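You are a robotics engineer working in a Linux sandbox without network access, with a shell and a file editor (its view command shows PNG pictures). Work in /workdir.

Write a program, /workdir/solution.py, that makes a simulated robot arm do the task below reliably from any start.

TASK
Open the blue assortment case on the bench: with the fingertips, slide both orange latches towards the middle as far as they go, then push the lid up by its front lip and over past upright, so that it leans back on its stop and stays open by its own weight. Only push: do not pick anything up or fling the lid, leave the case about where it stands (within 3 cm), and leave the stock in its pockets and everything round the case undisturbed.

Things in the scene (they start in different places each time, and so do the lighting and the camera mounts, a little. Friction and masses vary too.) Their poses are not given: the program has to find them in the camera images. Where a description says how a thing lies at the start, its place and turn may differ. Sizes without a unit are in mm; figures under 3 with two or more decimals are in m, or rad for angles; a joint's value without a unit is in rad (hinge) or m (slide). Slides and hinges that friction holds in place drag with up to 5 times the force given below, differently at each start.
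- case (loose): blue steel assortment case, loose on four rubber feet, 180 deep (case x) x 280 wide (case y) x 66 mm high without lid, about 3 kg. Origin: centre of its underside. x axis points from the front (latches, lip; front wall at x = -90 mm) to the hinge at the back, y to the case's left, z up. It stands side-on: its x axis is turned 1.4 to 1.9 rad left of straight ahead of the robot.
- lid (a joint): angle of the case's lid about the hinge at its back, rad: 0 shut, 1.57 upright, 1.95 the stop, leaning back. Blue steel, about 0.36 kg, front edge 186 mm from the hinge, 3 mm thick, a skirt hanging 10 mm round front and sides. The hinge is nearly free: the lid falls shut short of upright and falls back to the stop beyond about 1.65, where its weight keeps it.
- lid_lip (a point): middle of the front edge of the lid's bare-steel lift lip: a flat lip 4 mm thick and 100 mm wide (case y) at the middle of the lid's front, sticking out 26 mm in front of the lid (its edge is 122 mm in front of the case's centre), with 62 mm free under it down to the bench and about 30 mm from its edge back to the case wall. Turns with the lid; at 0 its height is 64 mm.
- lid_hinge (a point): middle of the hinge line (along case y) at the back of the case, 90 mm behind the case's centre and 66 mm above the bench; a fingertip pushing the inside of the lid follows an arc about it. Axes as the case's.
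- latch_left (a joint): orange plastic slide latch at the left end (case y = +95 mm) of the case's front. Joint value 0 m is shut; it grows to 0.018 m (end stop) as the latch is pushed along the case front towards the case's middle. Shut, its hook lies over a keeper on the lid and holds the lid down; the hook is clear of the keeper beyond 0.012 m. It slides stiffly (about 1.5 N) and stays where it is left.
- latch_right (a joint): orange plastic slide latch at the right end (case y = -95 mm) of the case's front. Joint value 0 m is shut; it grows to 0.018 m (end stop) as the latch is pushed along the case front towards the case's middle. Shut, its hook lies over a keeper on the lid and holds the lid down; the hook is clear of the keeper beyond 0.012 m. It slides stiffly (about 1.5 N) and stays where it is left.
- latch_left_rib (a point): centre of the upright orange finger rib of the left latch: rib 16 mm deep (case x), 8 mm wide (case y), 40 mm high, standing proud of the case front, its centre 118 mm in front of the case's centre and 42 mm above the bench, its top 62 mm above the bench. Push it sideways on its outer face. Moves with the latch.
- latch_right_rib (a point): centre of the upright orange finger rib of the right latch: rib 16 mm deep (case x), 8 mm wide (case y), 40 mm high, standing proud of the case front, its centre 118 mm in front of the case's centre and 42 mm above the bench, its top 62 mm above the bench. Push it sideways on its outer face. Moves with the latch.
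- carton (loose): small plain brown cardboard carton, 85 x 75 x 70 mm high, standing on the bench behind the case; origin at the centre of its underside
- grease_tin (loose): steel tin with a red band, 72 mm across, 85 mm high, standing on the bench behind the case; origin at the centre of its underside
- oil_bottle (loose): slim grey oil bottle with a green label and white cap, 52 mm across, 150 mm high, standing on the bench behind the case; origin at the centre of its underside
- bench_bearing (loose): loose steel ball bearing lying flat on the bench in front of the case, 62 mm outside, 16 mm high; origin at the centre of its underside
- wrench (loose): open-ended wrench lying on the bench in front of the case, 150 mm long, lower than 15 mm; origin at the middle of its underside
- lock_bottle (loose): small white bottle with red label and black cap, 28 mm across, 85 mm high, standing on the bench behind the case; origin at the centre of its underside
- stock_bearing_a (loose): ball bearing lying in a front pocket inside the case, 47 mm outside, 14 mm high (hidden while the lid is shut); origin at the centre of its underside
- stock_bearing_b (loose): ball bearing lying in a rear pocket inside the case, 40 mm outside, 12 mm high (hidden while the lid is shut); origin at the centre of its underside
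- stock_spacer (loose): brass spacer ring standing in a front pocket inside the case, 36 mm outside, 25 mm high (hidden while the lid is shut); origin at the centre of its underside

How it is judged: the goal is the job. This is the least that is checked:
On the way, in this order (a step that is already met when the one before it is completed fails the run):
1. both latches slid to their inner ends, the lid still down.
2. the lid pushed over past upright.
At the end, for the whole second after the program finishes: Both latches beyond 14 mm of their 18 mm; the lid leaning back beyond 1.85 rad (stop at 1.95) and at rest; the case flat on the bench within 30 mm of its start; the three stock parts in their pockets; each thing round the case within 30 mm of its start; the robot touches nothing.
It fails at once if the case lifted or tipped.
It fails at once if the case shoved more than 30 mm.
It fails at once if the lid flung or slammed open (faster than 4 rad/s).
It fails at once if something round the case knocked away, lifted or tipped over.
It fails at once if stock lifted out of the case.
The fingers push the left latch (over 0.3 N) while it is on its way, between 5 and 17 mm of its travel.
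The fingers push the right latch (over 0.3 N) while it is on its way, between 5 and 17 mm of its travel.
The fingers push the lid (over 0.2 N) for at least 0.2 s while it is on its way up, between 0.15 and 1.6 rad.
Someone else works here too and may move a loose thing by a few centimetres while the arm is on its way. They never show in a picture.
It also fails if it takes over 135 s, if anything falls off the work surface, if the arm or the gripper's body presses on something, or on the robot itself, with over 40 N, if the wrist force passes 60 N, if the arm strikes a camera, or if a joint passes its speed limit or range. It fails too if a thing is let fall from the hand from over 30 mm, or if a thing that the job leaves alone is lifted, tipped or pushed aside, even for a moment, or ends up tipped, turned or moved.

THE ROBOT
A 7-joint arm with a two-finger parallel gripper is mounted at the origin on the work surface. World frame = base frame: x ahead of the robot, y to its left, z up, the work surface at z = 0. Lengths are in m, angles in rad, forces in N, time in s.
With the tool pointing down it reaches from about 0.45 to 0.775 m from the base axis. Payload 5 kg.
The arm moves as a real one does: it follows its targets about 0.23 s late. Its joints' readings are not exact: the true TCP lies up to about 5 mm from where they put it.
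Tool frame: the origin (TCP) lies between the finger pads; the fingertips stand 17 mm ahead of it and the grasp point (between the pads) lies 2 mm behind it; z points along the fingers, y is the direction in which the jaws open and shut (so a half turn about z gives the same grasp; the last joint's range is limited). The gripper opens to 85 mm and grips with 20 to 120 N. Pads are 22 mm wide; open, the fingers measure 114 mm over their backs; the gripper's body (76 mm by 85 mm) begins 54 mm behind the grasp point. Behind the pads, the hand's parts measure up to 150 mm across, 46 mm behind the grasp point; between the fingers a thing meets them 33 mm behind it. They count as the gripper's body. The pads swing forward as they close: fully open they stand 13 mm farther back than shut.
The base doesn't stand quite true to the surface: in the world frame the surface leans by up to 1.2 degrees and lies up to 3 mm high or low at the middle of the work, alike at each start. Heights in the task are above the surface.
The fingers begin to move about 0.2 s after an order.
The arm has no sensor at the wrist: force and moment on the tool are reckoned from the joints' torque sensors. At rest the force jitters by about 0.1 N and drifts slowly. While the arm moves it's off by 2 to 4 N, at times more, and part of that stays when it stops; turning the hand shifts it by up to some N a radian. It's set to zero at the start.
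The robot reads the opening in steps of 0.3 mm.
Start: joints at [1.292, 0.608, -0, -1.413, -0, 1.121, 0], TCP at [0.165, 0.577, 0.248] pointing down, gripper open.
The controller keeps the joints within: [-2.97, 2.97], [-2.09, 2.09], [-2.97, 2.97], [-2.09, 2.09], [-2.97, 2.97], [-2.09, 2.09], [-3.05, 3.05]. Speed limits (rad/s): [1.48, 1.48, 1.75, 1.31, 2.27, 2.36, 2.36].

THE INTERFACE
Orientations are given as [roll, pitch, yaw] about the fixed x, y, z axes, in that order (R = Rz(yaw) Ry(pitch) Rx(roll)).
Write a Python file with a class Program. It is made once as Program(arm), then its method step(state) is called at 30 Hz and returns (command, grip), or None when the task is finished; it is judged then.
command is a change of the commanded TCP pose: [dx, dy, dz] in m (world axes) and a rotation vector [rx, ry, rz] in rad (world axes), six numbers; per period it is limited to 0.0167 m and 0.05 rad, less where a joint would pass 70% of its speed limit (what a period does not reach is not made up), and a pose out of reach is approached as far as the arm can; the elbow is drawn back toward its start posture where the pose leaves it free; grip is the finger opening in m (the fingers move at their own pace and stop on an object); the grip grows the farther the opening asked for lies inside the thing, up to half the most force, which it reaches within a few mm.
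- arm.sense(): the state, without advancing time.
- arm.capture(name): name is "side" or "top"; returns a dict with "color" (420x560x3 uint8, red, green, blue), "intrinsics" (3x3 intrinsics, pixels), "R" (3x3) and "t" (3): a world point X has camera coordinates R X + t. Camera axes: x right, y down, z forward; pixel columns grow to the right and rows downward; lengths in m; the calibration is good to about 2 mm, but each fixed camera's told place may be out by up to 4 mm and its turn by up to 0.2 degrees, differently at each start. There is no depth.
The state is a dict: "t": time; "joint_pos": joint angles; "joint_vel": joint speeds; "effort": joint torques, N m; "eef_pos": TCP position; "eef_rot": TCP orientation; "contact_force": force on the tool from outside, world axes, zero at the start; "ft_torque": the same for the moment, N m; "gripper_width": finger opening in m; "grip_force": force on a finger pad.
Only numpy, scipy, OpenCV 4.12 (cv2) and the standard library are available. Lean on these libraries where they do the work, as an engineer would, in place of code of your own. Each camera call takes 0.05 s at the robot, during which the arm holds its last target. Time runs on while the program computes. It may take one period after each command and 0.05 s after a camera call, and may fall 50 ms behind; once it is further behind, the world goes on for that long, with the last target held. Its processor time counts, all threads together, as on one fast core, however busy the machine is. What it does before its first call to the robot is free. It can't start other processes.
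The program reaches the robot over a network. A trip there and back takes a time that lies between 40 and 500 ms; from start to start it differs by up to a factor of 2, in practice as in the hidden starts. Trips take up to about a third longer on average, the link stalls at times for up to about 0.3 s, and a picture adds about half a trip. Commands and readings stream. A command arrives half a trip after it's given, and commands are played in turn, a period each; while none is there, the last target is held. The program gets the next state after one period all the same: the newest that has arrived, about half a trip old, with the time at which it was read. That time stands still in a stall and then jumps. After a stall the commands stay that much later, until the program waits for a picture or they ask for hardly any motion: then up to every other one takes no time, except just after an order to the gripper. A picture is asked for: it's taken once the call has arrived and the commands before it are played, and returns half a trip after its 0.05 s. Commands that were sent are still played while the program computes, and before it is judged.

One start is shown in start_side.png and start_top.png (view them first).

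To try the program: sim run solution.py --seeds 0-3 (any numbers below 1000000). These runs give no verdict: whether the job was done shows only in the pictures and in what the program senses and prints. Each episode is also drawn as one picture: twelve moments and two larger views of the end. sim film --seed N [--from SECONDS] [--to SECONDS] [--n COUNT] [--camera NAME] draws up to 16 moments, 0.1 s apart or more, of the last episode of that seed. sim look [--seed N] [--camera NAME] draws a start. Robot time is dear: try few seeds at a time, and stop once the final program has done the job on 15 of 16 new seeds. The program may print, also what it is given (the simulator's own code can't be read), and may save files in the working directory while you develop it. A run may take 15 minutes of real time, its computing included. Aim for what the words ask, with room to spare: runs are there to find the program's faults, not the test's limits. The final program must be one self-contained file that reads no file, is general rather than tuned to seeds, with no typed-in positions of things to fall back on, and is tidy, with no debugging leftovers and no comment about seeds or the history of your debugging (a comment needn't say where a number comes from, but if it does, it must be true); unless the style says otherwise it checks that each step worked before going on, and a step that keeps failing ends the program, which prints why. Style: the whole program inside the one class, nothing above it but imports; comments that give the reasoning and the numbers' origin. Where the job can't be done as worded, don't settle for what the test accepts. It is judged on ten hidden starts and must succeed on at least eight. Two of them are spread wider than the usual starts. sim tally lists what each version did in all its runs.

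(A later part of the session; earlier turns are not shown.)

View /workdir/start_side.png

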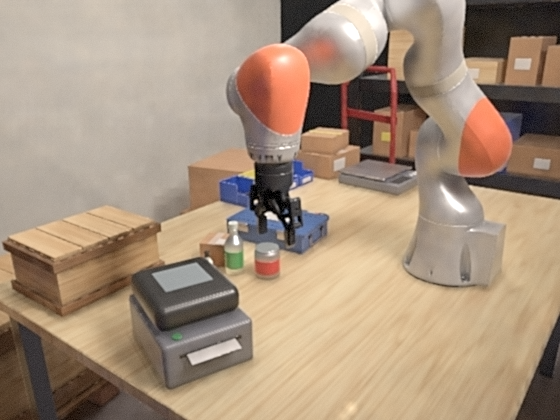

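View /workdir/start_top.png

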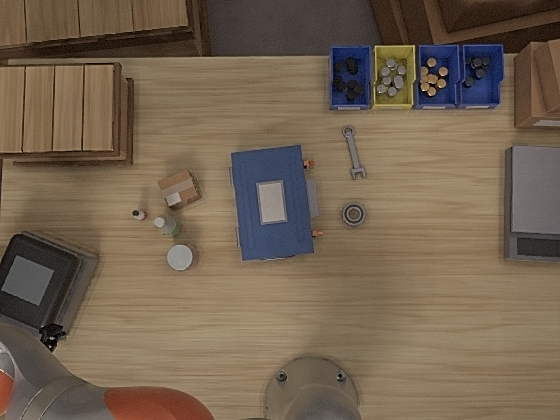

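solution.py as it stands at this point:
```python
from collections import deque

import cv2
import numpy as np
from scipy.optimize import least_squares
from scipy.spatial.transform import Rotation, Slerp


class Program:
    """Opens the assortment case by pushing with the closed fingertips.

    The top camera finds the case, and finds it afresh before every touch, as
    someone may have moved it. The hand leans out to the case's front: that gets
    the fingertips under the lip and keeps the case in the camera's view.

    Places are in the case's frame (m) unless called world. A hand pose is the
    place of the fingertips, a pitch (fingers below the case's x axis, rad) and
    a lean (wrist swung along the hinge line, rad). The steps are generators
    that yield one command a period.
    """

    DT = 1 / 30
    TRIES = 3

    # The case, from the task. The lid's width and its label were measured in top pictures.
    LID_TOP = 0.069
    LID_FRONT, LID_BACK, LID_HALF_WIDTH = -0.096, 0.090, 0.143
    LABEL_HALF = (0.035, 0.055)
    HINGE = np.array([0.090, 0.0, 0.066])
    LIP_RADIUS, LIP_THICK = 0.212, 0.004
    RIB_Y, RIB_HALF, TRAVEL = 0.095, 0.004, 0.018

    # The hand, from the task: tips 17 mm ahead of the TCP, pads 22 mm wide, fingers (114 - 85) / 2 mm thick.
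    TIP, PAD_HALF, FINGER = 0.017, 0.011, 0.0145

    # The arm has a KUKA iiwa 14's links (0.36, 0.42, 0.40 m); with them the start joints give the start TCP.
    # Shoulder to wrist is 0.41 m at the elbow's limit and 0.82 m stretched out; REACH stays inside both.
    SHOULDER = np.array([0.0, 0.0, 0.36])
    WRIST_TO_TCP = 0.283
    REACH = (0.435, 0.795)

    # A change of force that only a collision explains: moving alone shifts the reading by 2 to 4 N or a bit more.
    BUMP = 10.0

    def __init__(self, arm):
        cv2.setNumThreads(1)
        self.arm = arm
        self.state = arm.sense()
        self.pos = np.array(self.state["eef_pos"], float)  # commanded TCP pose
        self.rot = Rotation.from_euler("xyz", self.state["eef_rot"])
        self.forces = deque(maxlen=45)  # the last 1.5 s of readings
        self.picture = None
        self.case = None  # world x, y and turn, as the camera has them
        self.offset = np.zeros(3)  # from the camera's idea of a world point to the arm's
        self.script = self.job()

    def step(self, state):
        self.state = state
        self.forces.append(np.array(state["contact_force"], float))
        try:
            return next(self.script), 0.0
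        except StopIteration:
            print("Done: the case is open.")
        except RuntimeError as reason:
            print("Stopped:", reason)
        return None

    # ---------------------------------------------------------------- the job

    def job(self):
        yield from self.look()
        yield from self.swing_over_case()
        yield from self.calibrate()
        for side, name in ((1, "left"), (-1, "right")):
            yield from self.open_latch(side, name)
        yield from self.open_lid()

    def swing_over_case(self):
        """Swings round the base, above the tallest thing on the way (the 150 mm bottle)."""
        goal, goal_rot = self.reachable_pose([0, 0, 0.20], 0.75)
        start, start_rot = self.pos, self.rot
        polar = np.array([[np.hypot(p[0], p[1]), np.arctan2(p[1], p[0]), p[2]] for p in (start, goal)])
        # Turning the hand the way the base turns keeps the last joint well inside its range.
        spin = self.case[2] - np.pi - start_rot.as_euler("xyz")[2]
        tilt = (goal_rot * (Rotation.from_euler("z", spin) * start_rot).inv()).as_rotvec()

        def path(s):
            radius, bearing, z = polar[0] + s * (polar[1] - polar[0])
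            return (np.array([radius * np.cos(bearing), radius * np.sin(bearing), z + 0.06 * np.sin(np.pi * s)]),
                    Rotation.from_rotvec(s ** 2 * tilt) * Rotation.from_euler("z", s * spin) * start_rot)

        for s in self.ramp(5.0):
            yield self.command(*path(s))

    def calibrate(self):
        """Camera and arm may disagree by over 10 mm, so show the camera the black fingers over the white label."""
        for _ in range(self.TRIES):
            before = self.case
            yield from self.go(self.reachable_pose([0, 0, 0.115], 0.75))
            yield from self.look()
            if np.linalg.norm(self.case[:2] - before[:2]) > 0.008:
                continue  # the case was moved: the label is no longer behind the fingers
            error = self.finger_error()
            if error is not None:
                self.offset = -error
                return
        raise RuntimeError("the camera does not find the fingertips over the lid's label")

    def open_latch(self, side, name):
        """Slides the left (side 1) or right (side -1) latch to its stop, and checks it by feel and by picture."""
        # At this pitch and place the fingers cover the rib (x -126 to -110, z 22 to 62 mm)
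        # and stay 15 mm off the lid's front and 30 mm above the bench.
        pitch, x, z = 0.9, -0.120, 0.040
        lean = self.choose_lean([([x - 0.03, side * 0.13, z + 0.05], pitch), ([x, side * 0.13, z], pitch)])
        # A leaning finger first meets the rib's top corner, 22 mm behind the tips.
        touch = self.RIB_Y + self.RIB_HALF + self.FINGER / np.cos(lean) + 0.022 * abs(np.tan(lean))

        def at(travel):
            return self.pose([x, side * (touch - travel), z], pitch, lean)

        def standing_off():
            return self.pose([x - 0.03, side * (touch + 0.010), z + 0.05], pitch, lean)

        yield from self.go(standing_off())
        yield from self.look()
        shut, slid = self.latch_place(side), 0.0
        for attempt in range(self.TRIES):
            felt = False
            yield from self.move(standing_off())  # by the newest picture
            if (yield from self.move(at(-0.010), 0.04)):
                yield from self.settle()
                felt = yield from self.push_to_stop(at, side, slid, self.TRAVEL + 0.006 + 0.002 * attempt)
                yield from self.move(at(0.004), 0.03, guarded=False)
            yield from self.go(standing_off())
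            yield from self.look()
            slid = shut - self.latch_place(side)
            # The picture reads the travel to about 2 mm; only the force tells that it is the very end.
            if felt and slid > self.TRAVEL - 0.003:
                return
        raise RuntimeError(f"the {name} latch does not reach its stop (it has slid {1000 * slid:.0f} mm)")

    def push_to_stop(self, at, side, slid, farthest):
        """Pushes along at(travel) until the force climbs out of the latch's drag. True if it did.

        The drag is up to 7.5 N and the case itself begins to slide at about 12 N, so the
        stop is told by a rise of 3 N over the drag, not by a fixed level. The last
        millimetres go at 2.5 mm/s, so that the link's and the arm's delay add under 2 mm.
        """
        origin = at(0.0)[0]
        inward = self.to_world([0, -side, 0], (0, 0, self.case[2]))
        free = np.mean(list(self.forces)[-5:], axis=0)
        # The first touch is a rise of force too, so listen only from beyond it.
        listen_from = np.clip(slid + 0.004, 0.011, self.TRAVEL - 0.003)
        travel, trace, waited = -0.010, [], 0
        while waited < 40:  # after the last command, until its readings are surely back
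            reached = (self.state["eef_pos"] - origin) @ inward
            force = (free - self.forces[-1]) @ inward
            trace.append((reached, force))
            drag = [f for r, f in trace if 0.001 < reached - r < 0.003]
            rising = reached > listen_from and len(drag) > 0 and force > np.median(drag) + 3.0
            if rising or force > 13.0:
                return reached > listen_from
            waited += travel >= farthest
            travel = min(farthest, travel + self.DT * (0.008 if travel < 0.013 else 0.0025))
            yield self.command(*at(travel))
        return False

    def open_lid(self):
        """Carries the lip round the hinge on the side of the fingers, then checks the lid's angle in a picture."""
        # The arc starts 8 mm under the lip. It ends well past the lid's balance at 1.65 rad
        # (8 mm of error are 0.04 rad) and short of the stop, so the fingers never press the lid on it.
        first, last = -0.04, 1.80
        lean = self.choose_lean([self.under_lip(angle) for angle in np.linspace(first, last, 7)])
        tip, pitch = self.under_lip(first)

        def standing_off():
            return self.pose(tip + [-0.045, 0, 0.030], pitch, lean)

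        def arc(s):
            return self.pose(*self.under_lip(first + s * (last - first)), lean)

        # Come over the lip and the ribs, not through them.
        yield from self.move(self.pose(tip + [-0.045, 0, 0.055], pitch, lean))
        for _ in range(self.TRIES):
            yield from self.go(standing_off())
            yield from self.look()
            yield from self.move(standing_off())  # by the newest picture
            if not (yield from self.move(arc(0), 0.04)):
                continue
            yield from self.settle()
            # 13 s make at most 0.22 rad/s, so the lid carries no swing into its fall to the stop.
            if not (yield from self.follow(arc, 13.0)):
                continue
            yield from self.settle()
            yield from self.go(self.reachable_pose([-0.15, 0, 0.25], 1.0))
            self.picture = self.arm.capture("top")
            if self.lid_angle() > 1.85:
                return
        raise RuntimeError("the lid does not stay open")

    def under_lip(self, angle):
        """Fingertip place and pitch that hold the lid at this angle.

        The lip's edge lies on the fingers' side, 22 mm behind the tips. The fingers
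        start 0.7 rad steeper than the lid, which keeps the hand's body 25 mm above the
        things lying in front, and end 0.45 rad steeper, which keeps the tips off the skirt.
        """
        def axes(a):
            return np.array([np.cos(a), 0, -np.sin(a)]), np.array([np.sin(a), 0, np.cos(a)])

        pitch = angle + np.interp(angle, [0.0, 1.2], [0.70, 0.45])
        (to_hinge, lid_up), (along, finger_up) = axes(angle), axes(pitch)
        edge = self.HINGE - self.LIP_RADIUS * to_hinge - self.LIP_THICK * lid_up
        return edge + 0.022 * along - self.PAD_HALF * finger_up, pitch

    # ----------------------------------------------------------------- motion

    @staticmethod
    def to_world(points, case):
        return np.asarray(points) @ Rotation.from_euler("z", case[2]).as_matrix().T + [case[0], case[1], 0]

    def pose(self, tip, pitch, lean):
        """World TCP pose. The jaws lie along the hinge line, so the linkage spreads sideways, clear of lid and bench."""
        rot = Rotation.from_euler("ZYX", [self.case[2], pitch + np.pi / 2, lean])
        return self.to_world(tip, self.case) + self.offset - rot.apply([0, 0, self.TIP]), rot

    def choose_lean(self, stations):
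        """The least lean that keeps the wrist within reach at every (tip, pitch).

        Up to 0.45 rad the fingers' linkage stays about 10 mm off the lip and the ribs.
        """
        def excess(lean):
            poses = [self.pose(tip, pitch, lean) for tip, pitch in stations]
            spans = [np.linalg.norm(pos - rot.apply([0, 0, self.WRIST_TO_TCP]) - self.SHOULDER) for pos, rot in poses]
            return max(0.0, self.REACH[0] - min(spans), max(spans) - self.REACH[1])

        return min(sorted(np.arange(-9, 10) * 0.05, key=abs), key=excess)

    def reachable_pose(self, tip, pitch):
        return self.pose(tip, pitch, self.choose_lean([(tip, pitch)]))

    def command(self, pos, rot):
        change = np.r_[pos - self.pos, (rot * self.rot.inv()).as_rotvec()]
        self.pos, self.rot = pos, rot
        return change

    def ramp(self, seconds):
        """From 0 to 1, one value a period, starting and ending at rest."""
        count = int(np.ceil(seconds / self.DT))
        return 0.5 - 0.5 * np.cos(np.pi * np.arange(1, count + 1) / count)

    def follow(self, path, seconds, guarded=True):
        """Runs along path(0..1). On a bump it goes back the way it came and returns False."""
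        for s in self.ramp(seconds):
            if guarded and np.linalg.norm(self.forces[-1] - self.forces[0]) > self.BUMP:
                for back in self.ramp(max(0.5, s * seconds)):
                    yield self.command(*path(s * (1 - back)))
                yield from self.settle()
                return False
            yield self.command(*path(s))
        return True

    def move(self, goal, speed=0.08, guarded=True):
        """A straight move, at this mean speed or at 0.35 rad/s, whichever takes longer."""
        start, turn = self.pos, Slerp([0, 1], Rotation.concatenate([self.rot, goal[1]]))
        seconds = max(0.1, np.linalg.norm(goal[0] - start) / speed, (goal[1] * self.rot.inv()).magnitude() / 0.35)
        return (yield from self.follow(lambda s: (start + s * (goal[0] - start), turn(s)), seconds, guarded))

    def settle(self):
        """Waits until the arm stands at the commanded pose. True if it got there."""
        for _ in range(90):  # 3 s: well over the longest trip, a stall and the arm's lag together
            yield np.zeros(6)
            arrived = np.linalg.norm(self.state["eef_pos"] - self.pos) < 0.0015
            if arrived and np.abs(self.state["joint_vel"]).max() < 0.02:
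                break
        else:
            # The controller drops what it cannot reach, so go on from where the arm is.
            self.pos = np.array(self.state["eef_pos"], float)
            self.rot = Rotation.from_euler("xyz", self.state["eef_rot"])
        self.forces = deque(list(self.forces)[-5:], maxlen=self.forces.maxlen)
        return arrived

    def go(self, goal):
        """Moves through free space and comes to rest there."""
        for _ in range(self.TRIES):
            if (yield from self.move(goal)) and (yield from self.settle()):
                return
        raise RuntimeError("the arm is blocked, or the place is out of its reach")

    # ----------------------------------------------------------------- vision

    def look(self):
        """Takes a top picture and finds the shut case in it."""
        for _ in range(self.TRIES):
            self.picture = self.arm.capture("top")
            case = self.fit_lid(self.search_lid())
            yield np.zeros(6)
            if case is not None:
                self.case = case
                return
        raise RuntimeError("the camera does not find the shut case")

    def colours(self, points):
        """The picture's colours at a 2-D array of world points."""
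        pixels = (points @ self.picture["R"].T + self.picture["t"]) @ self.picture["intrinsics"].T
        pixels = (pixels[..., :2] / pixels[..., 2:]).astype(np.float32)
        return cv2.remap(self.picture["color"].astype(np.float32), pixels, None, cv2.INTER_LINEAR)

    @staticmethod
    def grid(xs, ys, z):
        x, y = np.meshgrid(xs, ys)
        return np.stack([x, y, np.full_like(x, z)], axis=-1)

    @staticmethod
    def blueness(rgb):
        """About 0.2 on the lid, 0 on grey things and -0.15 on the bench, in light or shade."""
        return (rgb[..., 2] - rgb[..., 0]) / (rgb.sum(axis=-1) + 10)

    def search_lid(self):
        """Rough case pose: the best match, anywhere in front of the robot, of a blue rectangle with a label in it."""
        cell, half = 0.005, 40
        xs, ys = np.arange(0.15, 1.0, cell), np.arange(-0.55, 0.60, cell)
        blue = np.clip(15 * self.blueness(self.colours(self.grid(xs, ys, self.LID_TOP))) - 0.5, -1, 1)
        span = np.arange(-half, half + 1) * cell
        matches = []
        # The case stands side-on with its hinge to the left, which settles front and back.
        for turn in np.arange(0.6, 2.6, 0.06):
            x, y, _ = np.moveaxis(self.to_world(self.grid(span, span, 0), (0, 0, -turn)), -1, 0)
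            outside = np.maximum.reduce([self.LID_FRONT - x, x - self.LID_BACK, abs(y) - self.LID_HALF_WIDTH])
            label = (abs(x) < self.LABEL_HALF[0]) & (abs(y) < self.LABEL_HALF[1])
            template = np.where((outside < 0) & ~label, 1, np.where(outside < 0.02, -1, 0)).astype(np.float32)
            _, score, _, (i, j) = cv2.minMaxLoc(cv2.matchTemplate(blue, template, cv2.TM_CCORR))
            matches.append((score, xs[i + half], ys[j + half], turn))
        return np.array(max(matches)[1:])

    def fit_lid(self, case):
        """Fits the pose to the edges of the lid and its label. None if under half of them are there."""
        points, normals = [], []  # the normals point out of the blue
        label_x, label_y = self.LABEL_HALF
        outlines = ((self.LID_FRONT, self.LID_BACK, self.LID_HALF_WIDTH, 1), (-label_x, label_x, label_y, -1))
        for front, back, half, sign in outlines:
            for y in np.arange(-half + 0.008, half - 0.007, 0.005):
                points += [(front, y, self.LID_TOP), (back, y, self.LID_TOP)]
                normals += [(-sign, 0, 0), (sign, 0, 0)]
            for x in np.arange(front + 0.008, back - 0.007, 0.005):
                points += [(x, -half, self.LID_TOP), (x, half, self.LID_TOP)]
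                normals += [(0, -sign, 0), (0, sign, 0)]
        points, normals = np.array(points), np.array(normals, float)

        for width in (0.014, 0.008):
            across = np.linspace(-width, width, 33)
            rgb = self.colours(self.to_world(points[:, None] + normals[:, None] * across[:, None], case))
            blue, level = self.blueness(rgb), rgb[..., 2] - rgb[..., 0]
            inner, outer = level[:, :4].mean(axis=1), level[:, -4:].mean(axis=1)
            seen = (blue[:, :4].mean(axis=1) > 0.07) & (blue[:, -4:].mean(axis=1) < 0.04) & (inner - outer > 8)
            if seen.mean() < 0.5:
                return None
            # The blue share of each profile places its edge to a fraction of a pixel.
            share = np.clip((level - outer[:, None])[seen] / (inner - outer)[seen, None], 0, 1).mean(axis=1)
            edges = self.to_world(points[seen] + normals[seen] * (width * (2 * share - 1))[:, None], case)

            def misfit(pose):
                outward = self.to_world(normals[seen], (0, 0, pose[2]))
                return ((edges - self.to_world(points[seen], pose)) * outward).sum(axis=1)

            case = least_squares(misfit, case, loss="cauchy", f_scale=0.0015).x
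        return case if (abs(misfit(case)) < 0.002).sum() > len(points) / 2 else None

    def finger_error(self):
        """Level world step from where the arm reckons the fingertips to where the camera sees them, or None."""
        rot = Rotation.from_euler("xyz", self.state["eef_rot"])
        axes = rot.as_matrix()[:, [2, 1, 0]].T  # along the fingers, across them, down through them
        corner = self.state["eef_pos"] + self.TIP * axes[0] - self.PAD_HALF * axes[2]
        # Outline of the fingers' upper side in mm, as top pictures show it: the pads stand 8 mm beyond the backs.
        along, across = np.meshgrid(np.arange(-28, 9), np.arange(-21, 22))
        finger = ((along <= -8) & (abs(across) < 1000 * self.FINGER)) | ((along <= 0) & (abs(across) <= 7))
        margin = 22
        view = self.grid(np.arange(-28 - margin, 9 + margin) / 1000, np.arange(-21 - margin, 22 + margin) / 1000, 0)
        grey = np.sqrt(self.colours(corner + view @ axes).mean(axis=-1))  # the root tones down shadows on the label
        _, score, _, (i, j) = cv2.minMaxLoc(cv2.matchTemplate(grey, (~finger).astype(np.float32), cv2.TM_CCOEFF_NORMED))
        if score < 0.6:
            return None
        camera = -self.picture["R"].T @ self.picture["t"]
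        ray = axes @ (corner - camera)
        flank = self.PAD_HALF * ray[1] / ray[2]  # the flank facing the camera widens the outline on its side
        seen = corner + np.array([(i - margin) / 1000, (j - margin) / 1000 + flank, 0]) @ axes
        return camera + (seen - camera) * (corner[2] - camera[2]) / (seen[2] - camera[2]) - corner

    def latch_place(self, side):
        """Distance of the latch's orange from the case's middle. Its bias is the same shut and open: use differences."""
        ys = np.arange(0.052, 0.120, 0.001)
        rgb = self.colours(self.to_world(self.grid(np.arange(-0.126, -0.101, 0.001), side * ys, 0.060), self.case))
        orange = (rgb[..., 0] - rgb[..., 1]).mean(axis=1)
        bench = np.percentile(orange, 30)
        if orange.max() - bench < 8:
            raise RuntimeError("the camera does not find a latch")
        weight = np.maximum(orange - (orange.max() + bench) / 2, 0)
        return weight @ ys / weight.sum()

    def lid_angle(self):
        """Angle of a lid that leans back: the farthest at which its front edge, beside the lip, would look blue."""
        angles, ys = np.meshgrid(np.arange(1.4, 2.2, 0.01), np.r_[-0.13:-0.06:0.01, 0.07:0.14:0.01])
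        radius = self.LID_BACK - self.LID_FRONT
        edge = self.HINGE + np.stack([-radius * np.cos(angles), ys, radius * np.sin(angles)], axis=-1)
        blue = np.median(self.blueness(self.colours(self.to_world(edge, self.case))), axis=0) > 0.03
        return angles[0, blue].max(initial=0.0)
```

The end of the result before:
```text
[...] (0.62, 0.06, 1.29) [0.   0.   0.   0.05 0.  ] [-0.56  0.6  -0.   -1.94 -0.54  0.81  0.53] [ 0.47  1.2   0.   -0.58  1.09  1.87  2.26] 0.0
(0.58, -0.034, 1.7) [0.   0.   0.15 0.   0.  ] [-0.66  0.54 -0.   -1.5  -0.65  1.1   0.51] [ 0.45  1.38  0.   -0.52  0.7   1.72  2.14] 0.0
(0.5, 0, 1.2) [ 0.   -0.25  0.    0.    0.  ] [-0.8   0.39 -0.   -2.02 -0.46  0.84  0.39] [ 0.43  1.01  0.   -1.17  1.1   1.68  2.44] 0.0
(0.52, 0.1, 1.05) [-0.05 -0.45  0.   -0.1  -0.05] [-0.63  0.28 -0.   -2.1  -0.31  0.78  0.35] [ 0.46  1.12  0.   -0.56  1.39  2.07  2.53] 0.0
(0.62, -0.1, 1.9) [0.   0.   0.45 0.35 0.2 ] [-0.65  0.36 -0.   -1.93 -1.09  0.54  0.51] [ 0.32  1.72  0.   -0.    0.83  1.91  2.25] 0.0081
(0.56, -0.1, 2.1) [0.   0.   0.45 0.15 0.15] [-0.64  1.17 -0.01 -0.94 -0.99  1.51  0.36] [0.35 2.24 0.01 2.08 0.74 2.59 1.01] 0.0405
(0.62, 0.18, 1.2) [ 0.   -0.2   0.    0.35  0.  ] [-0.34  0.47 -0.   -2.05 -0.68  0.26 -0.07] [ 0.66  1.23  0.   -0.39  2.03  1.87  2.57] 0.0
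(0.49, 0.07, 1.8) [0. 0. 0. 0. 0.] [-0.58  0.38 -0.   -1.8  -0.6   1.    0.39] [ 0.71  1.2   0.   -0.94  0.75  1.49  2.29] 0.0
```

```bash
cd /workdir; python3 - <<'E'
s=open('solution.py').read()
s=s.replace('''        # At this pitch and place the fingers cover the rib (x -126 to -110, z 22 to 62 mm)
        # and stay 15 mm off the lid's front and 30 mm above the bench.
        pitch, x, z = 0.9, -0.120, 0.040
        lean = self.choose_lean([([x - 0.03, side * 0.13, z + 0.05], pitch), ([x, side * 0.13, z], pitch)])
''','''        # Here the fingers cover the rib (x -126 to -110, z 22 to 62 mm) and stay
        # about 15 mm off the lid's front and 30 mm above the bench.
        x, z = -0.120, 0.040
        for pitch in (0.9, 1.05, 1.2):  # a steeper hand reaches farther, a flatter one hides less
            lean = self.choose_lean([([x - 0.03, side * 0.13, z + 0.05], pitch), ([x, side * 0.13, z], pitch)])
            if lean < 0.28:
                break
''')
open('solution.py','w').write(s)
E
rm dev/log_*
cat > dev/s.py <<'E'
import sys,glob,os;sys.path[:0]=['.','dev']
import pickle,numpy as np,cv2,itertools
from scipy.spatial.transform import Rotation as Ro
from solution import Program
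np.set_printoptions(precision=1,suppress=True,linewidth=200)
ims=[]
for n in sys.argv[1:]:
  log,pics=pickle.load(open(n,'rb'))
  class A:
    def sense(s): return log[0][0]
  p=Program(A());cs=[];ls=[]
  for q in pics:
    p.picture=q['c'];c=p.fit_lid(p.search_lid())
    if c is not None:p.case=c;cs.append(c)
    try: ls.append([p.latch_place(1),p.latch_place(-1)])
    except Exception: ls.append([np.nan]*2)
  cs=np.array(cs);ls=np.array(ls)*1e3
  print(n,'T %.0f'%log[-1][0]['t'],'case',np.round(cs[0],3).tolist(),'moves',np.linalg.norm(np.diff(cs[:,:2],axis=0),axis=1)*1e3,'turn',round(cs[-1,2]-cs[1,2],3),'off',log[-1][4]*1e3,'slid',ls[1]-ls[-2],'lid',round(p.lid_angle(),2),'pics',len(pics))
  for k,g in itertools.groupby(range(len(log)),key=lambda i:log[i][3]):
    g=list(g)
    if k.endswith('push_to_stop'):
      L=log[g[0]:g[-1]+35];c=L[0][2];C=Ro.from_euler('z',-c[2]);R=Ro.from_euler('xyz',L[0][0]['eef_rot'])
      y=C.apply(np.array([l[0]['eef_pos'] for l in L])-L[0][0]['eef_pos'])[:,1]*1e3;sg=np.sign(y[len(g)-1]);y=y*sg-10
      f=-sg*C.apply([l[0]['contact_force'] for l in L])[:,1];f-=f[0];m=len(g)
      st=[(f[i+3]-f[i-3],y[i]) for i in range(3,m-3) if y[i]<9]
      print('    push lean %.2f touch %.1f trig %.1f maxtravel %.1f drag %.1f peak %.1f'%(C.apply(R.apply([0,0,-1]))[1],max(st)[1],y[m-1],y.max(),np.median(f[:m][(y[:m]>8)&(y[:m]<13)]),f.max()))
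  F=np.array([l[0]['contact_force'] for l in log]);d=[np.linalg.norm(F[i]-F[i-44]) for i in range(44,len(log)) if log[i][3].endswith('follow') and not any('push' in l[3] for l in log[i-90:i:5])]
  print('    guard max %.1f'%max(d))
  for q in (pics[-2],pics[-1]):
    p.picture=q['c'];ims.append(p.colours(p.to_world(p.grid(np.arange(-.28,.34,.0013),np.arange(-.2,.2,.0013),0.06),p.case)).astype('u1')[...,::-1])
while len(ims)%4:ims.append(ims[0]*0)
cv2.imwrite('dev/a.png',np.vstack([np.hstack(ims[i:i+4]) for i in range(0,len(ims),4)]))
E
cat > dev/go.sh <<'E'
cd /workdir; cat solution.py dev/wrap.txt > dev/logged.py; sim run dev/logged.py --seeds $1 > dev/out.txt; grep -v "printed:" dev/out.txt | sed 's/peaks (.*)://'; python3 dev/s.py $(grep -o 'dev/log_.*pkl' dev/out.txt)
E
bash dev/go.sh 13,21,22,25
```

View /workdir/dev/a.png

```text
seed 13: ran (77.28 s)
   {'wrist_N': 12.95, 'joint_speed': 0.49}
    Done: the case is open.
    /workdir/dev/log_86025.pkl
seed 21: ran (73.48 s)
   {'wrist_N': 12.51, 'joint_speed': 0.47}
    Done: the case is open.
    /workdir/dev/log_1940.pkl
seed 22: ran (87.24 s)
   {'wrist_N': 17.45, 'joint_speed': 0.33}
    Stopped: the lid does not stay open
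    /workdir/dev/log_39102.pkl
seed 25: ran (71.72 s)
   {'wrist_N': 14.52, 'joint_speed': 0.43}
    Done: the case is open.
    /workdir/dev/log_3245.pkl
seed 13 drawn, picture: /workdir/pics/film_16_13.png
seed 21 drawn, picture: /workdir/pics/film_16_21.png
seed 22 drawn, picture: /workdir/pics/film_16_22.png
seed 25 drawn, picture: /workdir/pics/film_16_25.png
4 run
dev/log_86025.pkl T 75 case [0.551, 0.204, 1.36] moves [0.3 0.3 0.7 0.  0.6 0. ] turn 0.0 off [-1.3  0.3  0. ] slid [15.9 18. ] lid 1.95 pics 8
    push lean -0.25 touch 3.1 trig 20.0 maxtravel 22.1 drag 8.7 peak 15.0
    push lean -0.00 touch 1.2 trig 19.4 maxtravel 21.0 drag 6.1 peak 14.0
    guard max 7.9
dev/log_1940.pkl T 71 case [0.601, -0.043, 1.002] moves [0.2 0.2 0.5 0.  0.4 0. ] turn 0.0 off [-2.2 -3.7  0. ] slid [16.6 18.5] lid 1.94 pics 8
    push lean -0.15 touch 3.9 trig 21.2 maxtravel 22.5 drag 5.8 peak 14.0
    push lean -0.00 touch 0.9 trig 18.1 maxtravel 19.4 drag 6.3 peak 14.3
    guard max 5.5
dev/log_39102.pkl T 85 case [0.527, 0.122, 2.083] moves [0.2 0.2 0.  0.1 0.4 0.1 0.  0. ] turn -0.003 off [-0.3  2.4  0. ] slid [15.7 16.4] lid 1.51 pics 9
    push lean -0.00 touch 4.7 trig 20.9 maxtravel 21.8 drag 7.1 peak 18.0
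    push lean 0.10 touch 1.8 trig 18.6 maxtravel 19.8 drag 8.1 peak 15.6
    guard max 12.8
dev/log_3245.pkl T 69 case [0.495, -0.08, 1.723] moves [0.1 0.1 0.  0.  0.4 0. ] turn -0.003 off [ 4.   0.6 -0. ] slid [17.  15.3] lid 1.93 pics 8
    push lean -0.00 touch 1.1 trig 19.1 maxtravel 20.0 drag 3.6 peak 14.6
    push lean -0.00 touch 2.4 trig 19.2 maxtravel 20.6 drag 5.2 peak 14.4
    guard max 6.7
```

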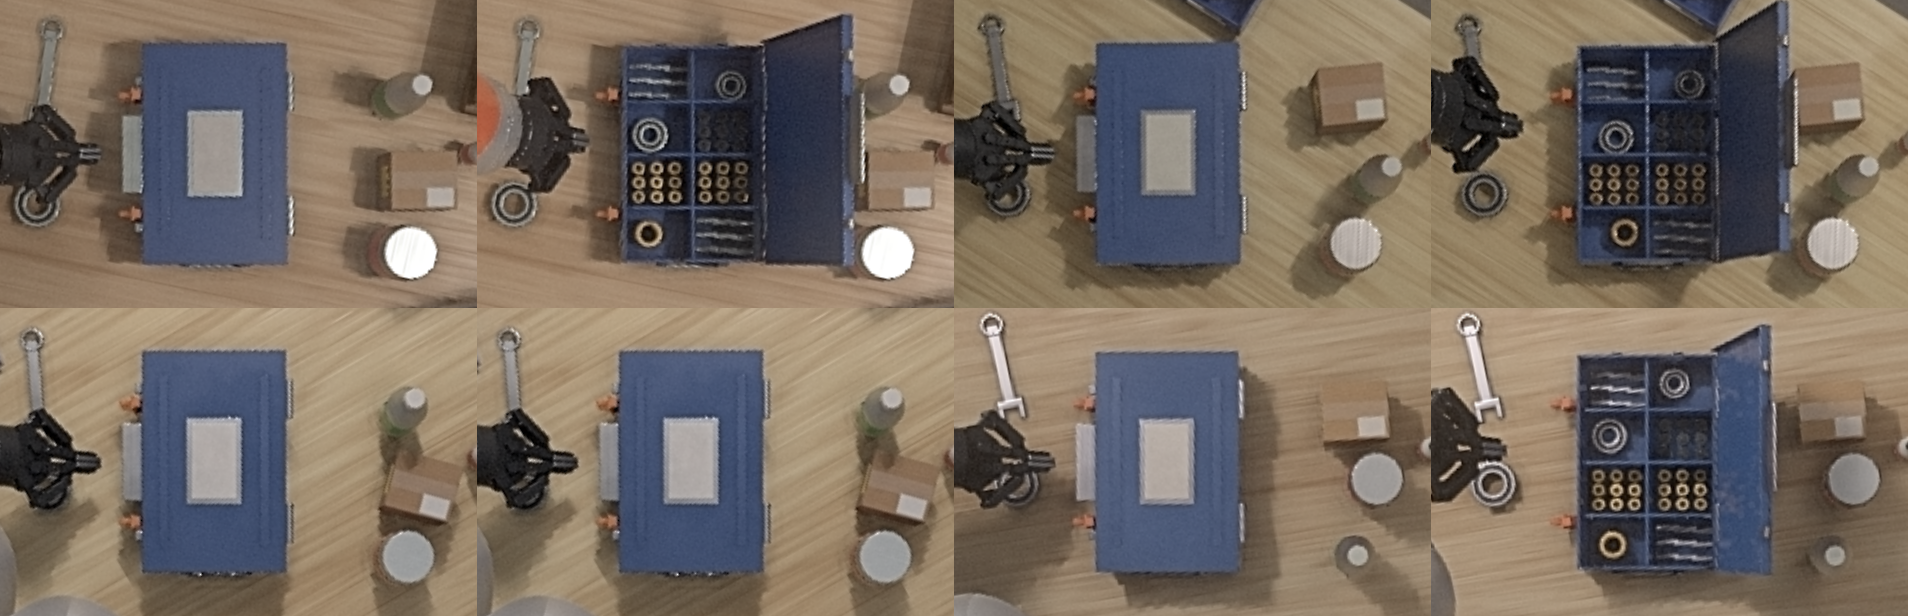

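```bash
cd /workdir; cat > dev/f.py <<'E'
import sys,pickle,numpy as np
from scipy.spatial.transform import Rotation as Ro
np.set_printoptions(precision=1,suppress=True,linewidth=200)
log,pics=pickle.load(open('dev/log_%s.pkl'%sys.argv[1],'rb'))
for l in log[::int(sys.argv[4])]:
    st=l[0]
    if float(sys.argv[2])<st['t']<float(sys.argv[3]):
      C=Ro.from_euler('z',-l[2][2]);tip=st['eef_pos']+Ro.from_euler('xyz',st['eef_rot']).apply([0,0,.017])-l[4]
      print(round(st['t'],2),l[3][4:],C.apply(tip-[*l[2][:2],0])*1e3,C.apply(st['contact_force']),np.round(st['joint_pos'][3],2))
E
python3 dev/f.py 39102 46 64 6; python3 dev/an.py 39102 >/dev/null
```

View /workdir/dev/b.png

```text
46.06 open_lid/move/follow [-149.9 -118.9   89.8] [ 1.9 -1.9  0.2] -0.61
46.26 open_lid/move/follow [-150.7 -105.    89.2] [ 2.4 -3.2  2.1] -0.64
46.46 open_lid/move/follow [-151.8  -84.7   88.5] [ 1.  -2.4  1.3] -0.67
46.66 open_lid/move/follow [-153.   -61.2   87.8] [ 0.8 -2.1  0.5] -0.71
46.86 open_lid/go/move/follow [-154.2  -37.9   87.1] [ 0.8 -2.1  1.2] -0.75
47.06 open_lid/go/move/follow [-155.2  -18.6   86.7] [-0.  -2.3  2.1] -0.77
47.27 open_lid/go/settle [-155.9   -5.7   86.4] [ 0.9 -1.2  1.7] -0.79
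47.46 open_lid/go/settle [-156.1   -1.4   82.9] [ 0.9 -1.5  4. ] -0.79
47.62 open_lid/go/settle [-156.1   -0.4   71.3] [ 0.8 -1.   2.3] -0.78
47.86 open_lid/go/settle [-156.   -0.   63.] [ 0.8 -0.8  1. ] -0.78
48.73 open_lid/move/follow [-156.    -0.2   61.4] [ 1.3 -0.9  1.7] -0.78
48.97 open_lid/move/follow [-156.    -0.2   61.4] [ 1.4 -0.9  1.6] -0.78
49.16 open_lid/move/follow [-156.    -0.2   61.3] [ 1.3 -0.7  1.7] -0.78
49.38 open_lid/move/follow [-155.7   -0.1   61.2] [ 1.3 -0.6  1.6] -0.78
49.55 open_lid/move/follow [-153.8   -0.    59.9] [ 0.6 -0.5  1.2] -0.79
49.77 open_lid/move/follow [-148.1   -0.    56. ] [ 0.2 -0.8  1.8] -0.81
49.96 open_lid/move/follow [-140.    -0.1   50.6] [ 0.4 -1.6  2.1] -0.84
50.15 open_lid/settle [-130.6   -0.1   44.4] [ 0.7 -2.   1.4] -0.87
50.37 open_lid/settle [-120.8   -0.1   37.8] [ 0.9 -1.2  1.1] -0.9
50.53 open_lid/settle [-115.3   -0.    34.2] [ 0.3 -0.8  1.4] -0.92
50.77 open_lid/follow [-111.8   -0.    31.9] [ 0.5 -1.2  2. ] -0.93
50.97 open_lid/follow [-111.2    0.    31.5] [ 0.2 -1.1  1.8] -0.93
51.13 open_lid/follow [-111.1    0.    31.4] [ 0.3 -1.2  1.7] -0.93
51.37 open_lid/follow [-111.     0.    31.4] [ 0.3 -1.2  1.6] -0.93
51.56 open_lid/follow [-111.1    0.    31.5] [ 0.4 -1.2  1.6] -0.93
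51.77 open_lid/follow [-111.1    0.    32. ] [ 0.6 -1.   1.4] -0.93
51.96 open_lid/follow [-111.3    0.    32.9] [ 0.7 -0.8  1.2] -0.94
52.17 open_lid/follow [-111.5    0.    34.4] [ 1.  -0.9  0.8] -0.95
52.37 open_lid/follow [-111.8   -0.    36.1] [ 1.6 -1.   0.6] -0.95
52.57 open_lid/follow [-112.1    0.    38.3] [ 1.4 -1.5  1.5] -0.97
52.77 open_lid/follow [-112.4   -0.    40.9] [ 1.4 -1.4 -0.9] -0.98
52.95 open_lid/follow [-112.7    0.    43.7] [ 1.1 -1.1 -1.6] -0.99
53.17 open_lid/follow [-113.    -0.    47.6] [ 0.8 -1.  -1.6] -1.0
53.37 open_lid/follow [-113.3   -0.    51.2] [-0.7 -2.4 -1.4] -1.02
53.57 open_lid/follow [-113.5   -0.    55.3] [-1.5 -1.9 -1.8] -1.03
53.75 open_lid/follow [-113.6   -0.    59.5] [-2.9 -2.2 -2. ] -1.05
53.96 open_lid/follow [-113.7   -0.    64.7] [-3.5 -1.4 -1.9] -1.07
54.16 open_lid/follow [-113.6   -0.    70.1] [-4.2 -1.1 -3.1] -1.09
54.35 open_lid/follow [-113.4   -0.    75.5] [-5.3 -0.5 -2.1] -1.11
54.57 open_lid/follow [-112.9   -0.1   82. ] [-7.2 -1.7 -1.9] -1.13
54.77 open_lid/follow [-112.3   -0.1   88.4] [-8.8 -0.8 -1.2] -1.15
54.98 open_lid/follow [-111.3   -0.1   95.3] [-10.4  -1.3   0.4] -1.18
55.17 open_lid/follow [-110.2   -0.1  101.9] [-11.6  -1.9   1.3] -1.2
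55.33 open_lid/follow [-109.    -0.1  107.8] [-11.8  -1.6   1.2] -1.22
55.56 open_lid/follow [-107.    -0.2  115.9] [-13.4  -1.7   3. ] -1.25
55.76 open_lid/follow [-104.9   -0.2  123.3] [-15.2  -2.    3.3] -1.27
55.98 open_lid/follow [-102.2   -0.2  131.5] [-15.4  -2.5   4.6] -1.3
56.17 open_lid/follow [-100.    -0.3  137.2] [-15.3  -2.4   5.4] -1.31
56.37 open_lid/follow [-99.6  -0.2 138. ] [-14.4  -3.2   4.6] -1.32
56.57 open_lid/follow [-100.3   -0.2  136.2] [-14.1  -3.    5.4] -1.31
56.73 open_lid/follow [-101.2   -0.2  133.7] [-12.7  -2.4   5.7] -1.3
56.98 open_lid/follow [-103.2   -0.2  128. ] [-11.3  -1.9   5.5] -1.28
57.17 open_lid/follow [-105.    -0.2  122.4] [-11.3  -2.4   5.5] -1.27
57.36 open_lid/follow [-106.8   -0.2  115.8] [-10.7  -2.3   4.8] -1.25
57.58 open_lid/follow [-108.8   -0.2  107.5] [-9.5 -1.9  2.8] -1.22
57.76 open_lid/follow [-110.4   -0.1   99.9] [-7.8 -1.5  2.4] -1.19
57.95 open_lid/follow [-111.7   -0.1   91.5] [-5.8 -3.   2.3] -1.16
58.12 open_lid/follow [-112.6   -0.1   83.7] [-4.4 -1.4  1.7] -1.14
58.34 open_lid/follow [-113.3   -0.1   74.1] [-2.5 -1.5  0.8] -1.1
58.57 open_lid/follow [-113.5   -0.1   64.5] [-1.7 -1.3  0.5] -1.07
58.77 open_lid/follow [-113.4   -0.    56.6] [-0.2 -0.5  0.7] -1.04
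58.92 open_lid/follow [-113.2   -0.    50.9] [ 1.5 -0.9  0.4] -1.02
59.17 open_lid/follow [-112.6   -0.    43.3] [ 2.  -0.9  0.7] -0.99
59.37 open_lid/follow/settle [-112.1   -0.    38.5] [ 2.  -0.9  2.6] -0.97
59.57 open_lid/follow/settle [-111.6   -0.    34.8] [ 2.1 -1.4  2.3] -0.95
59.75 open_lid/follow/settle [-111.2    0.    32.7] [ 1.6 -1.6  2.2] -0.94
59.96 open_lid/go/move/follow [-111.1    0.    31.6] [ 2.  -1.6  2.5] -0.93
60.14 open_lid/go/move/follow [-111.     0.    31.4] [ 1.9 -1.8  2.5] -0.93
60.34 open_lid/go/move/follow [-111.     0.    31.4] [ 2.  -1.8  2.8] -0.93
60.56 open_lid/go/move/follow [-112.    0.   32.] [ 2.7 -2.   1.5] -0.93
60.77 open_lid/go/settle [-122.5   -0.1   39. ] [ 2.9 -0.6 -0.2] -0.89
60.97 open_lid/go/settle [-138.5   -0.2   49.6] [ 2.  -1.1  0.1] -0.84
61.16 open_lid/go/settle [-150.9   -0.2   57.8] [ 2.3 -0.9  1.2] -0.8
61.37 open_lid/go/settle [-155.    -0.    60.7] [ 2.7 -1.8  0.7] -0.78
62.27 open_lid/move/follow [-156.     0.    61.3] [ 2.9 -1.4  0.9] -0.78
62.44 open_lid/move/follow [-156.     0.    61.4] [ 2.9 -1.4  0.9] -0.78
62.65 open_lid/move/follow [-156.     0.    61.3] [ 2.8 -1.3  0.9] -0.78
62.86 open_lid/move/follow [-156.    -0.    61.3] [ 2.8 -1.6  0.9] -0.78
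63.07 open_lid/move/follow [-154.2   -0.    60.1] [ 1.8 -1.1  1.6] -0.78
63.26 open_lid/move/follow [-149.8   -0.    57.2] [ 0.4 -0.6  2.4] -0.8
63.48 open_lid/move/follow [-141.5   -0.1   51.6] [ 0.3 -1.1  2.8] -0.83
63.68 open_lid/settle [-131.4   -0.1   44.9] [-0.7 -0.3  1.7] -0.87
63.85 open_lid/settle [-123.6   -0.1   39.7] [ 1.1 -1.2  2. ] -0.89
```

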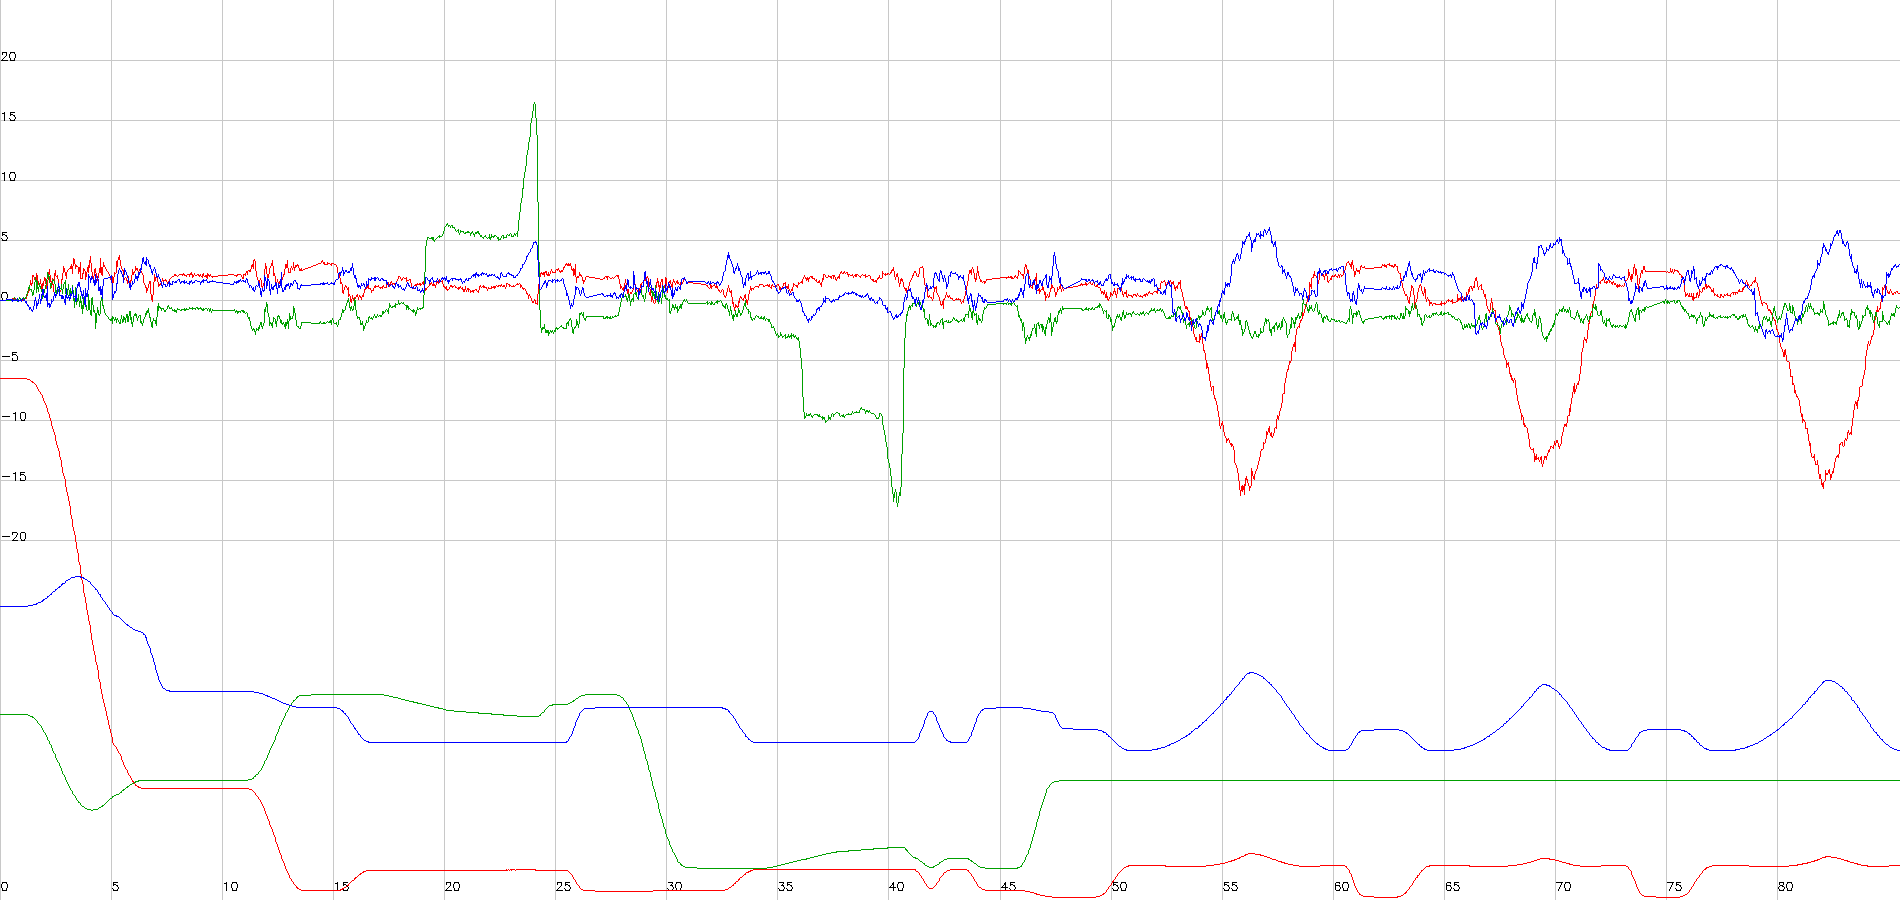

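```bash
cd /workdir; python3 - <<'E'
s=open('solution.py').read()
a=s.index('        The lip\'s edge lies on'); b=s.index('        def axes(a)')
s=s[:a]+'''        The lip's edge lies on the fingers' side. The fingers start 0.65 rad steeper than
        the lid, which keeps the hand's body over the things lying in front. So steep, the
        pads' friction would lock on the edge if an error drove them inward. Hence they go
        over to 0.35 rad as soon as the lid has risen (still enough for the tips to pass
        under the skirt), and draw slowly outward all the way, from 23 to 17 mm of overlap.
        """
'''+s[b:]
s=s.replace('''        pitch = angle + np.interp(angle, [0.0, 1.2], [0.70, 0.45])
''','''        steeper = np.interp(angle, [0.0, 0.3], [0.65, 0.35])
        overlap = np.interp(angle, [0.0, 0.3, 1.2], [0.023, 0.020, 0.017])
        pitch = angle + steeper
''')
s=s.replace("edge + 0.022 * along","edge + overlap / np.cos(steeper) * along")
s=s.replace("starts 8 mm under","starts 6 mm under").replace("first, last = -0.04","first, last = -0.03")
s=s.replace('''            felt = False
''','''            at_stop = False
''').replace("felt = yield from self.push_to_stop(at, side, slid, self.TRAVEL + 0.006 + 0.002 * attempt)","at_stop = yield from self.push_to_stop(at, side, slid, self.TRAVEL + 0.007 + 0.002 * attempt)")
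s=s.replace('''0.03, guarded=False)
''','''0.03, guarded=False)
                yield from self.settle()
''')
s=s.replace('''            # The picture reads the travel to about 2 mm; only the force tells that it is the very end.
            if felt and slid > self.TRAVEL - 0.003:''','''            # Pictures read the full 18 mm as 15 to 19: they show that the latch slid, the push that it is at the end.
            if at_stop and slid > 0.014:''')
s=s.replace('''        """Pushes along at(travel) until the force climbs out of the latch's drag. True if it did.

        The drag is up to 7.5 N and the case itself begins to slide at about 12 N, so the
        stop is told by a rise of 3 N over the drag, not by a fixed level. The last
        millimetres go at 2.5 mm/s, so that the link's and the arm's delay add under 2 mm.
''','''        """Pushes along at(travel) until the force climbs out of the latch's drag. False if blocked too early.

        The drag is up to 7.5 N and the case itself can slide at about 12 N, so the stop is
        told by a rise of 3 N over the drag, not by a fixed level. Should the case give way
        first, the push ends at `farthest`, some mm past the stop. The last millimetres go
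        at 2.5 mm/s, so that the link's and the arm's delay add only about 2 mm.
''')
s=s.replace("force > 13.0","force > 16.0").replace('''            yield self.command(*at(travel))
        return False''','''            yield self.command(*at(travel))
        return True''')
open('solution.py','w').write(s)
s=open('dev/s.py').read()
s=s.replace("  F=np.array([l[0]['contact","""    if k=='job/open_lid/follow' or (k=='job/open_lid/follow' and 0):
      L=log[g[0]:g[-1]]
      if len(L)>100:
        c=L[0][2];C=Ro.from_euler('z',-c[2]);f=C.apply([l[0]['contact_force'] for l in L]);f-=f[:15].mean(0)
        P=C.apply(np.array([l[0]['eef_pos']+Ro.from_euler('xyz',l[0]['eef_rot']).apply([0,0,.017])-l[4] for l in L])-[*c[:2],0])
        i=min(range(10,100),key=lambda i:f[i:i+4,2].mean()-f[i-6:i-2,2].mean());a=np.arctan2(P[:,2]-.066,.09-P[:,0])
        print('    lift touch dz %.1f'%((P[i,2]-p.under_lip(0)[0][2])*1e3),'radial',(-f[:,0]*np.cos(a)+f[:,2]*np.sin(a))[30::30])
  F=np.array([l[0]['contact""")
open('dev/s.py','w').write(s)
E
python3 dev/s.py dev/log_*; rm dev/log_*; bash dev/go.sh 22,12,14,0
```

```text
dev/log_1940.pkl T 71 case [0.601, -0.043, 1.002] moves [0.2 0.2 0.5 0.  0.4 0. ] turn 0.0 off [-2.2 -3.7  0. ] slid [16.6 18.5] lid 1.94 pics 8
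    push lean -0.15 touch 3.9 trig 21.2 maxtravel 22.5 drag 5.8 peak 14.0
    push lean -0.00 touch 0.9 trig 18.1 maxtravel 19.4 drag 6.3 peak 14.3
    lift touch dz 3.3 radial [-0.3 -1.   0.1  1.2  1.7  0.7  2.   0.1  0.8 -0.1  0.  -0.7]
    guard max 5.5
dev/log_3245.pkl T 69 case [0.495, -0.08, 1.723] moves [0.1 0.1 0.  0.  0.4 0. ] turn -0.003 off [ 4.   0.6 -0. ] slid [17.  15.3] lid 1.93 pics 8
    push lean -0.00 touch 1.1 trig 19.1 maxtravel 20.0 drag 3.6 peak 14.6
    push lean -0.00 touch 2.4 trig 19.2 maxtravel 20.6 drag 5.2 peak 14.4
    lift touch dz 2.8 radial [-0.3 -1.8  0.3  2.4  4.6  4.2  3.   0.1 -0.4 -0.8  1.1 -0.7]
    guard max 6.7
dev/log_39102.pkl T 85 case [0.527, 0.122, 2.083] moves [0.2 0.2 0.  0.1 0.4 0.1 0.  0. ] turn -0.003 off [-0.3  2.4  0. ] slid [15.7 16.4] lid 1.51 pics 9
    push lean -0.00 touch 4.7 trig 20.9 maxtravel 21.8 drag 7.1 peak 18.0
    push lean 0.10 touch 1.8 trig 18.6 maxtravel 19.8 drag 8.1 peak 15.6
    lift touch dz 6.1 radial [-0.1 -0.7  3.4  8.8 15.3 13.6  8.2  0.7]
    lift touch dz 5.1 radial [-0.2 -1.1  1.2  7.6 13.  11.   3.2]
    lift touch dz 5.5 radial [-0.1 -0.9  3.2  8.5 15.7 12.7  4.8]
    guard max 12.8
dev/log_86025.pkl T 75 case [0.551, 0.204, 1.36] moves [0.3 0.3 0.7 0.  0.6 0. ] turn 0.0 off [-1.3  0.3  0. ] slid [15.9 18. ] lid 1.95 pics 8
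    push lean -0.25 touch 3.1 trig 20.0 maxtravel 22.1 drag 8.7 peak 15.0
    push lean -0.00 touch 1.2 trig 19.4 maxtravel 21.0 drag 6.1 peak 14.0
    lift touch dz 5.1 radial [ 0.4 -0.6  2.2  6.4  5.7  4.3  2.5  2.6 -0.  -0.   1.4 -0.2]
    guard max 7.9
seed 22: ran (72.56 s)
   {'wrist_N': 16.83, 'joint_speed': 0.39}
    Done: the case is open.
    /workdir/dev/log_39102.pkl
seed 12: ran (71.06 s)
   {'wrist_N': 15.14, 'joint_speed': 0.39}
    Done: the case is open.
    /workdir/dev/log_42854.pkl
seed 14: ran (66.36 s)
   {'wrist_N': 17.26, 'joint_speed': 0.42}
    Done: the case is open.
    /workdir/dev/log_4607.pkl
seed 0: ran (74.34 s)
   {'wrist_N': 16.64, 'joint_speed': 0.44}
    Done: the case is open.
    /workdir/dev/log_98486.pkl
seed 0 drawn, picture: /workdir/pics/film_20_0.png
seed 12 drawn, picture: /workdir/pics/film_20_12.png
seed 14 drawn, picture: /workdir/pics/film_20_14.png
seed 22 drawn, picture: /workdir/pics/film_20_22.png
4 run
dev/log_39102.pkl T 70 case [0.527, 0.122, 2.083] moves [0.2 0.2 0.  0.1 0.4 0.1] turn -0.003 off [-0.3  2.4  0. ] slid [15.7 16.5] lid 1.94 pics 8
    push lean -0.00 touch 4.7 trig 20.9 maxtravel 21.8 drag 7.1 peak 18.0
    push lean 0.10 touch 1.8 trig 18.6 maxtravel 19.8 drag 8.1 peak 15.6
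    lift touch dz 2.0 radial [-0.4 -0.4 -1.5 -0.9 -0.6  0.9  2.2  0.7 -0.6 -1.4 -0.4 -1.1]
    guard max 5.8
dev/log_42854.pkl T 69 case [0.526, 0.202, 1.933] moves [0.2 0.3 0.  0.  0.1 0.1] turn -0.001 off [-1.9 -0.7 -0. ] slid [14.5 15. ] lid 1.94 pics 8
    push lean -0.00 touch 4.3 trig 20.5 maxtravel 21.4 drag 3.6 peak 15.6
    push lean -0.00 touch 1.4 trig 17.5 maxtravel 18.4 drag 5.5 peak 15.9
    lift touch dz 2.5 radial [-0.2 -1.5 -0.9 -1.4  0.5  2.3  1.6 -1.2 -1.3 -1.9 -1.8 -1.9]
    guard max 5.8
dev/log_4607.pkl T 64 case [0.592, -0.02, 1.324] moves [0.3 0.3 0.  0.  0.1 0. ] turn -0.0 off [ 3.6 -1.7 -0. ] slid [14.6 16.2] lid 1.95 pics 8
    push lean 0.00 touch 4.1 trig 20.1 maxtravel 20.8 drag 8.0 peak 17.8
    push lean -0.00 touch 1.5 trig 18.3 maxtravel 19.0 drag 3.0 peak 11.9
    lift touch dz -0.5 radial [-0.3  0.9  0.4 -0.4  0.4 -0.3  0.1 -2.  -1.1 -2.1 -1.9 -1.7]
    guard max 4.8
dev/log_98486.pkl T 72 case [0.537, -0.086, 1.339] moves [0.  0.  0.  0.  0.1 0. ] turn -0.002 off [-2.8 -0.1  0. ] slid [18.2 17.2] lid 1.95 pics 8
    push lean -0.00 touch 1.4 trig 20.7 maxtravel 21.9 drag 3.3 peak 17.6
    push lean -0.00 touch -0.0 trig 17.6 maxtravel 18.8 drag 6.5 peak 17.9
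    lift touch dz -0.7 radial [ 0.1 -1.1 -1.3 -2.6 -1.1  0.1  0.2  1.8  1.8  4.   4.6  6.2]
    guard max 5.8
```

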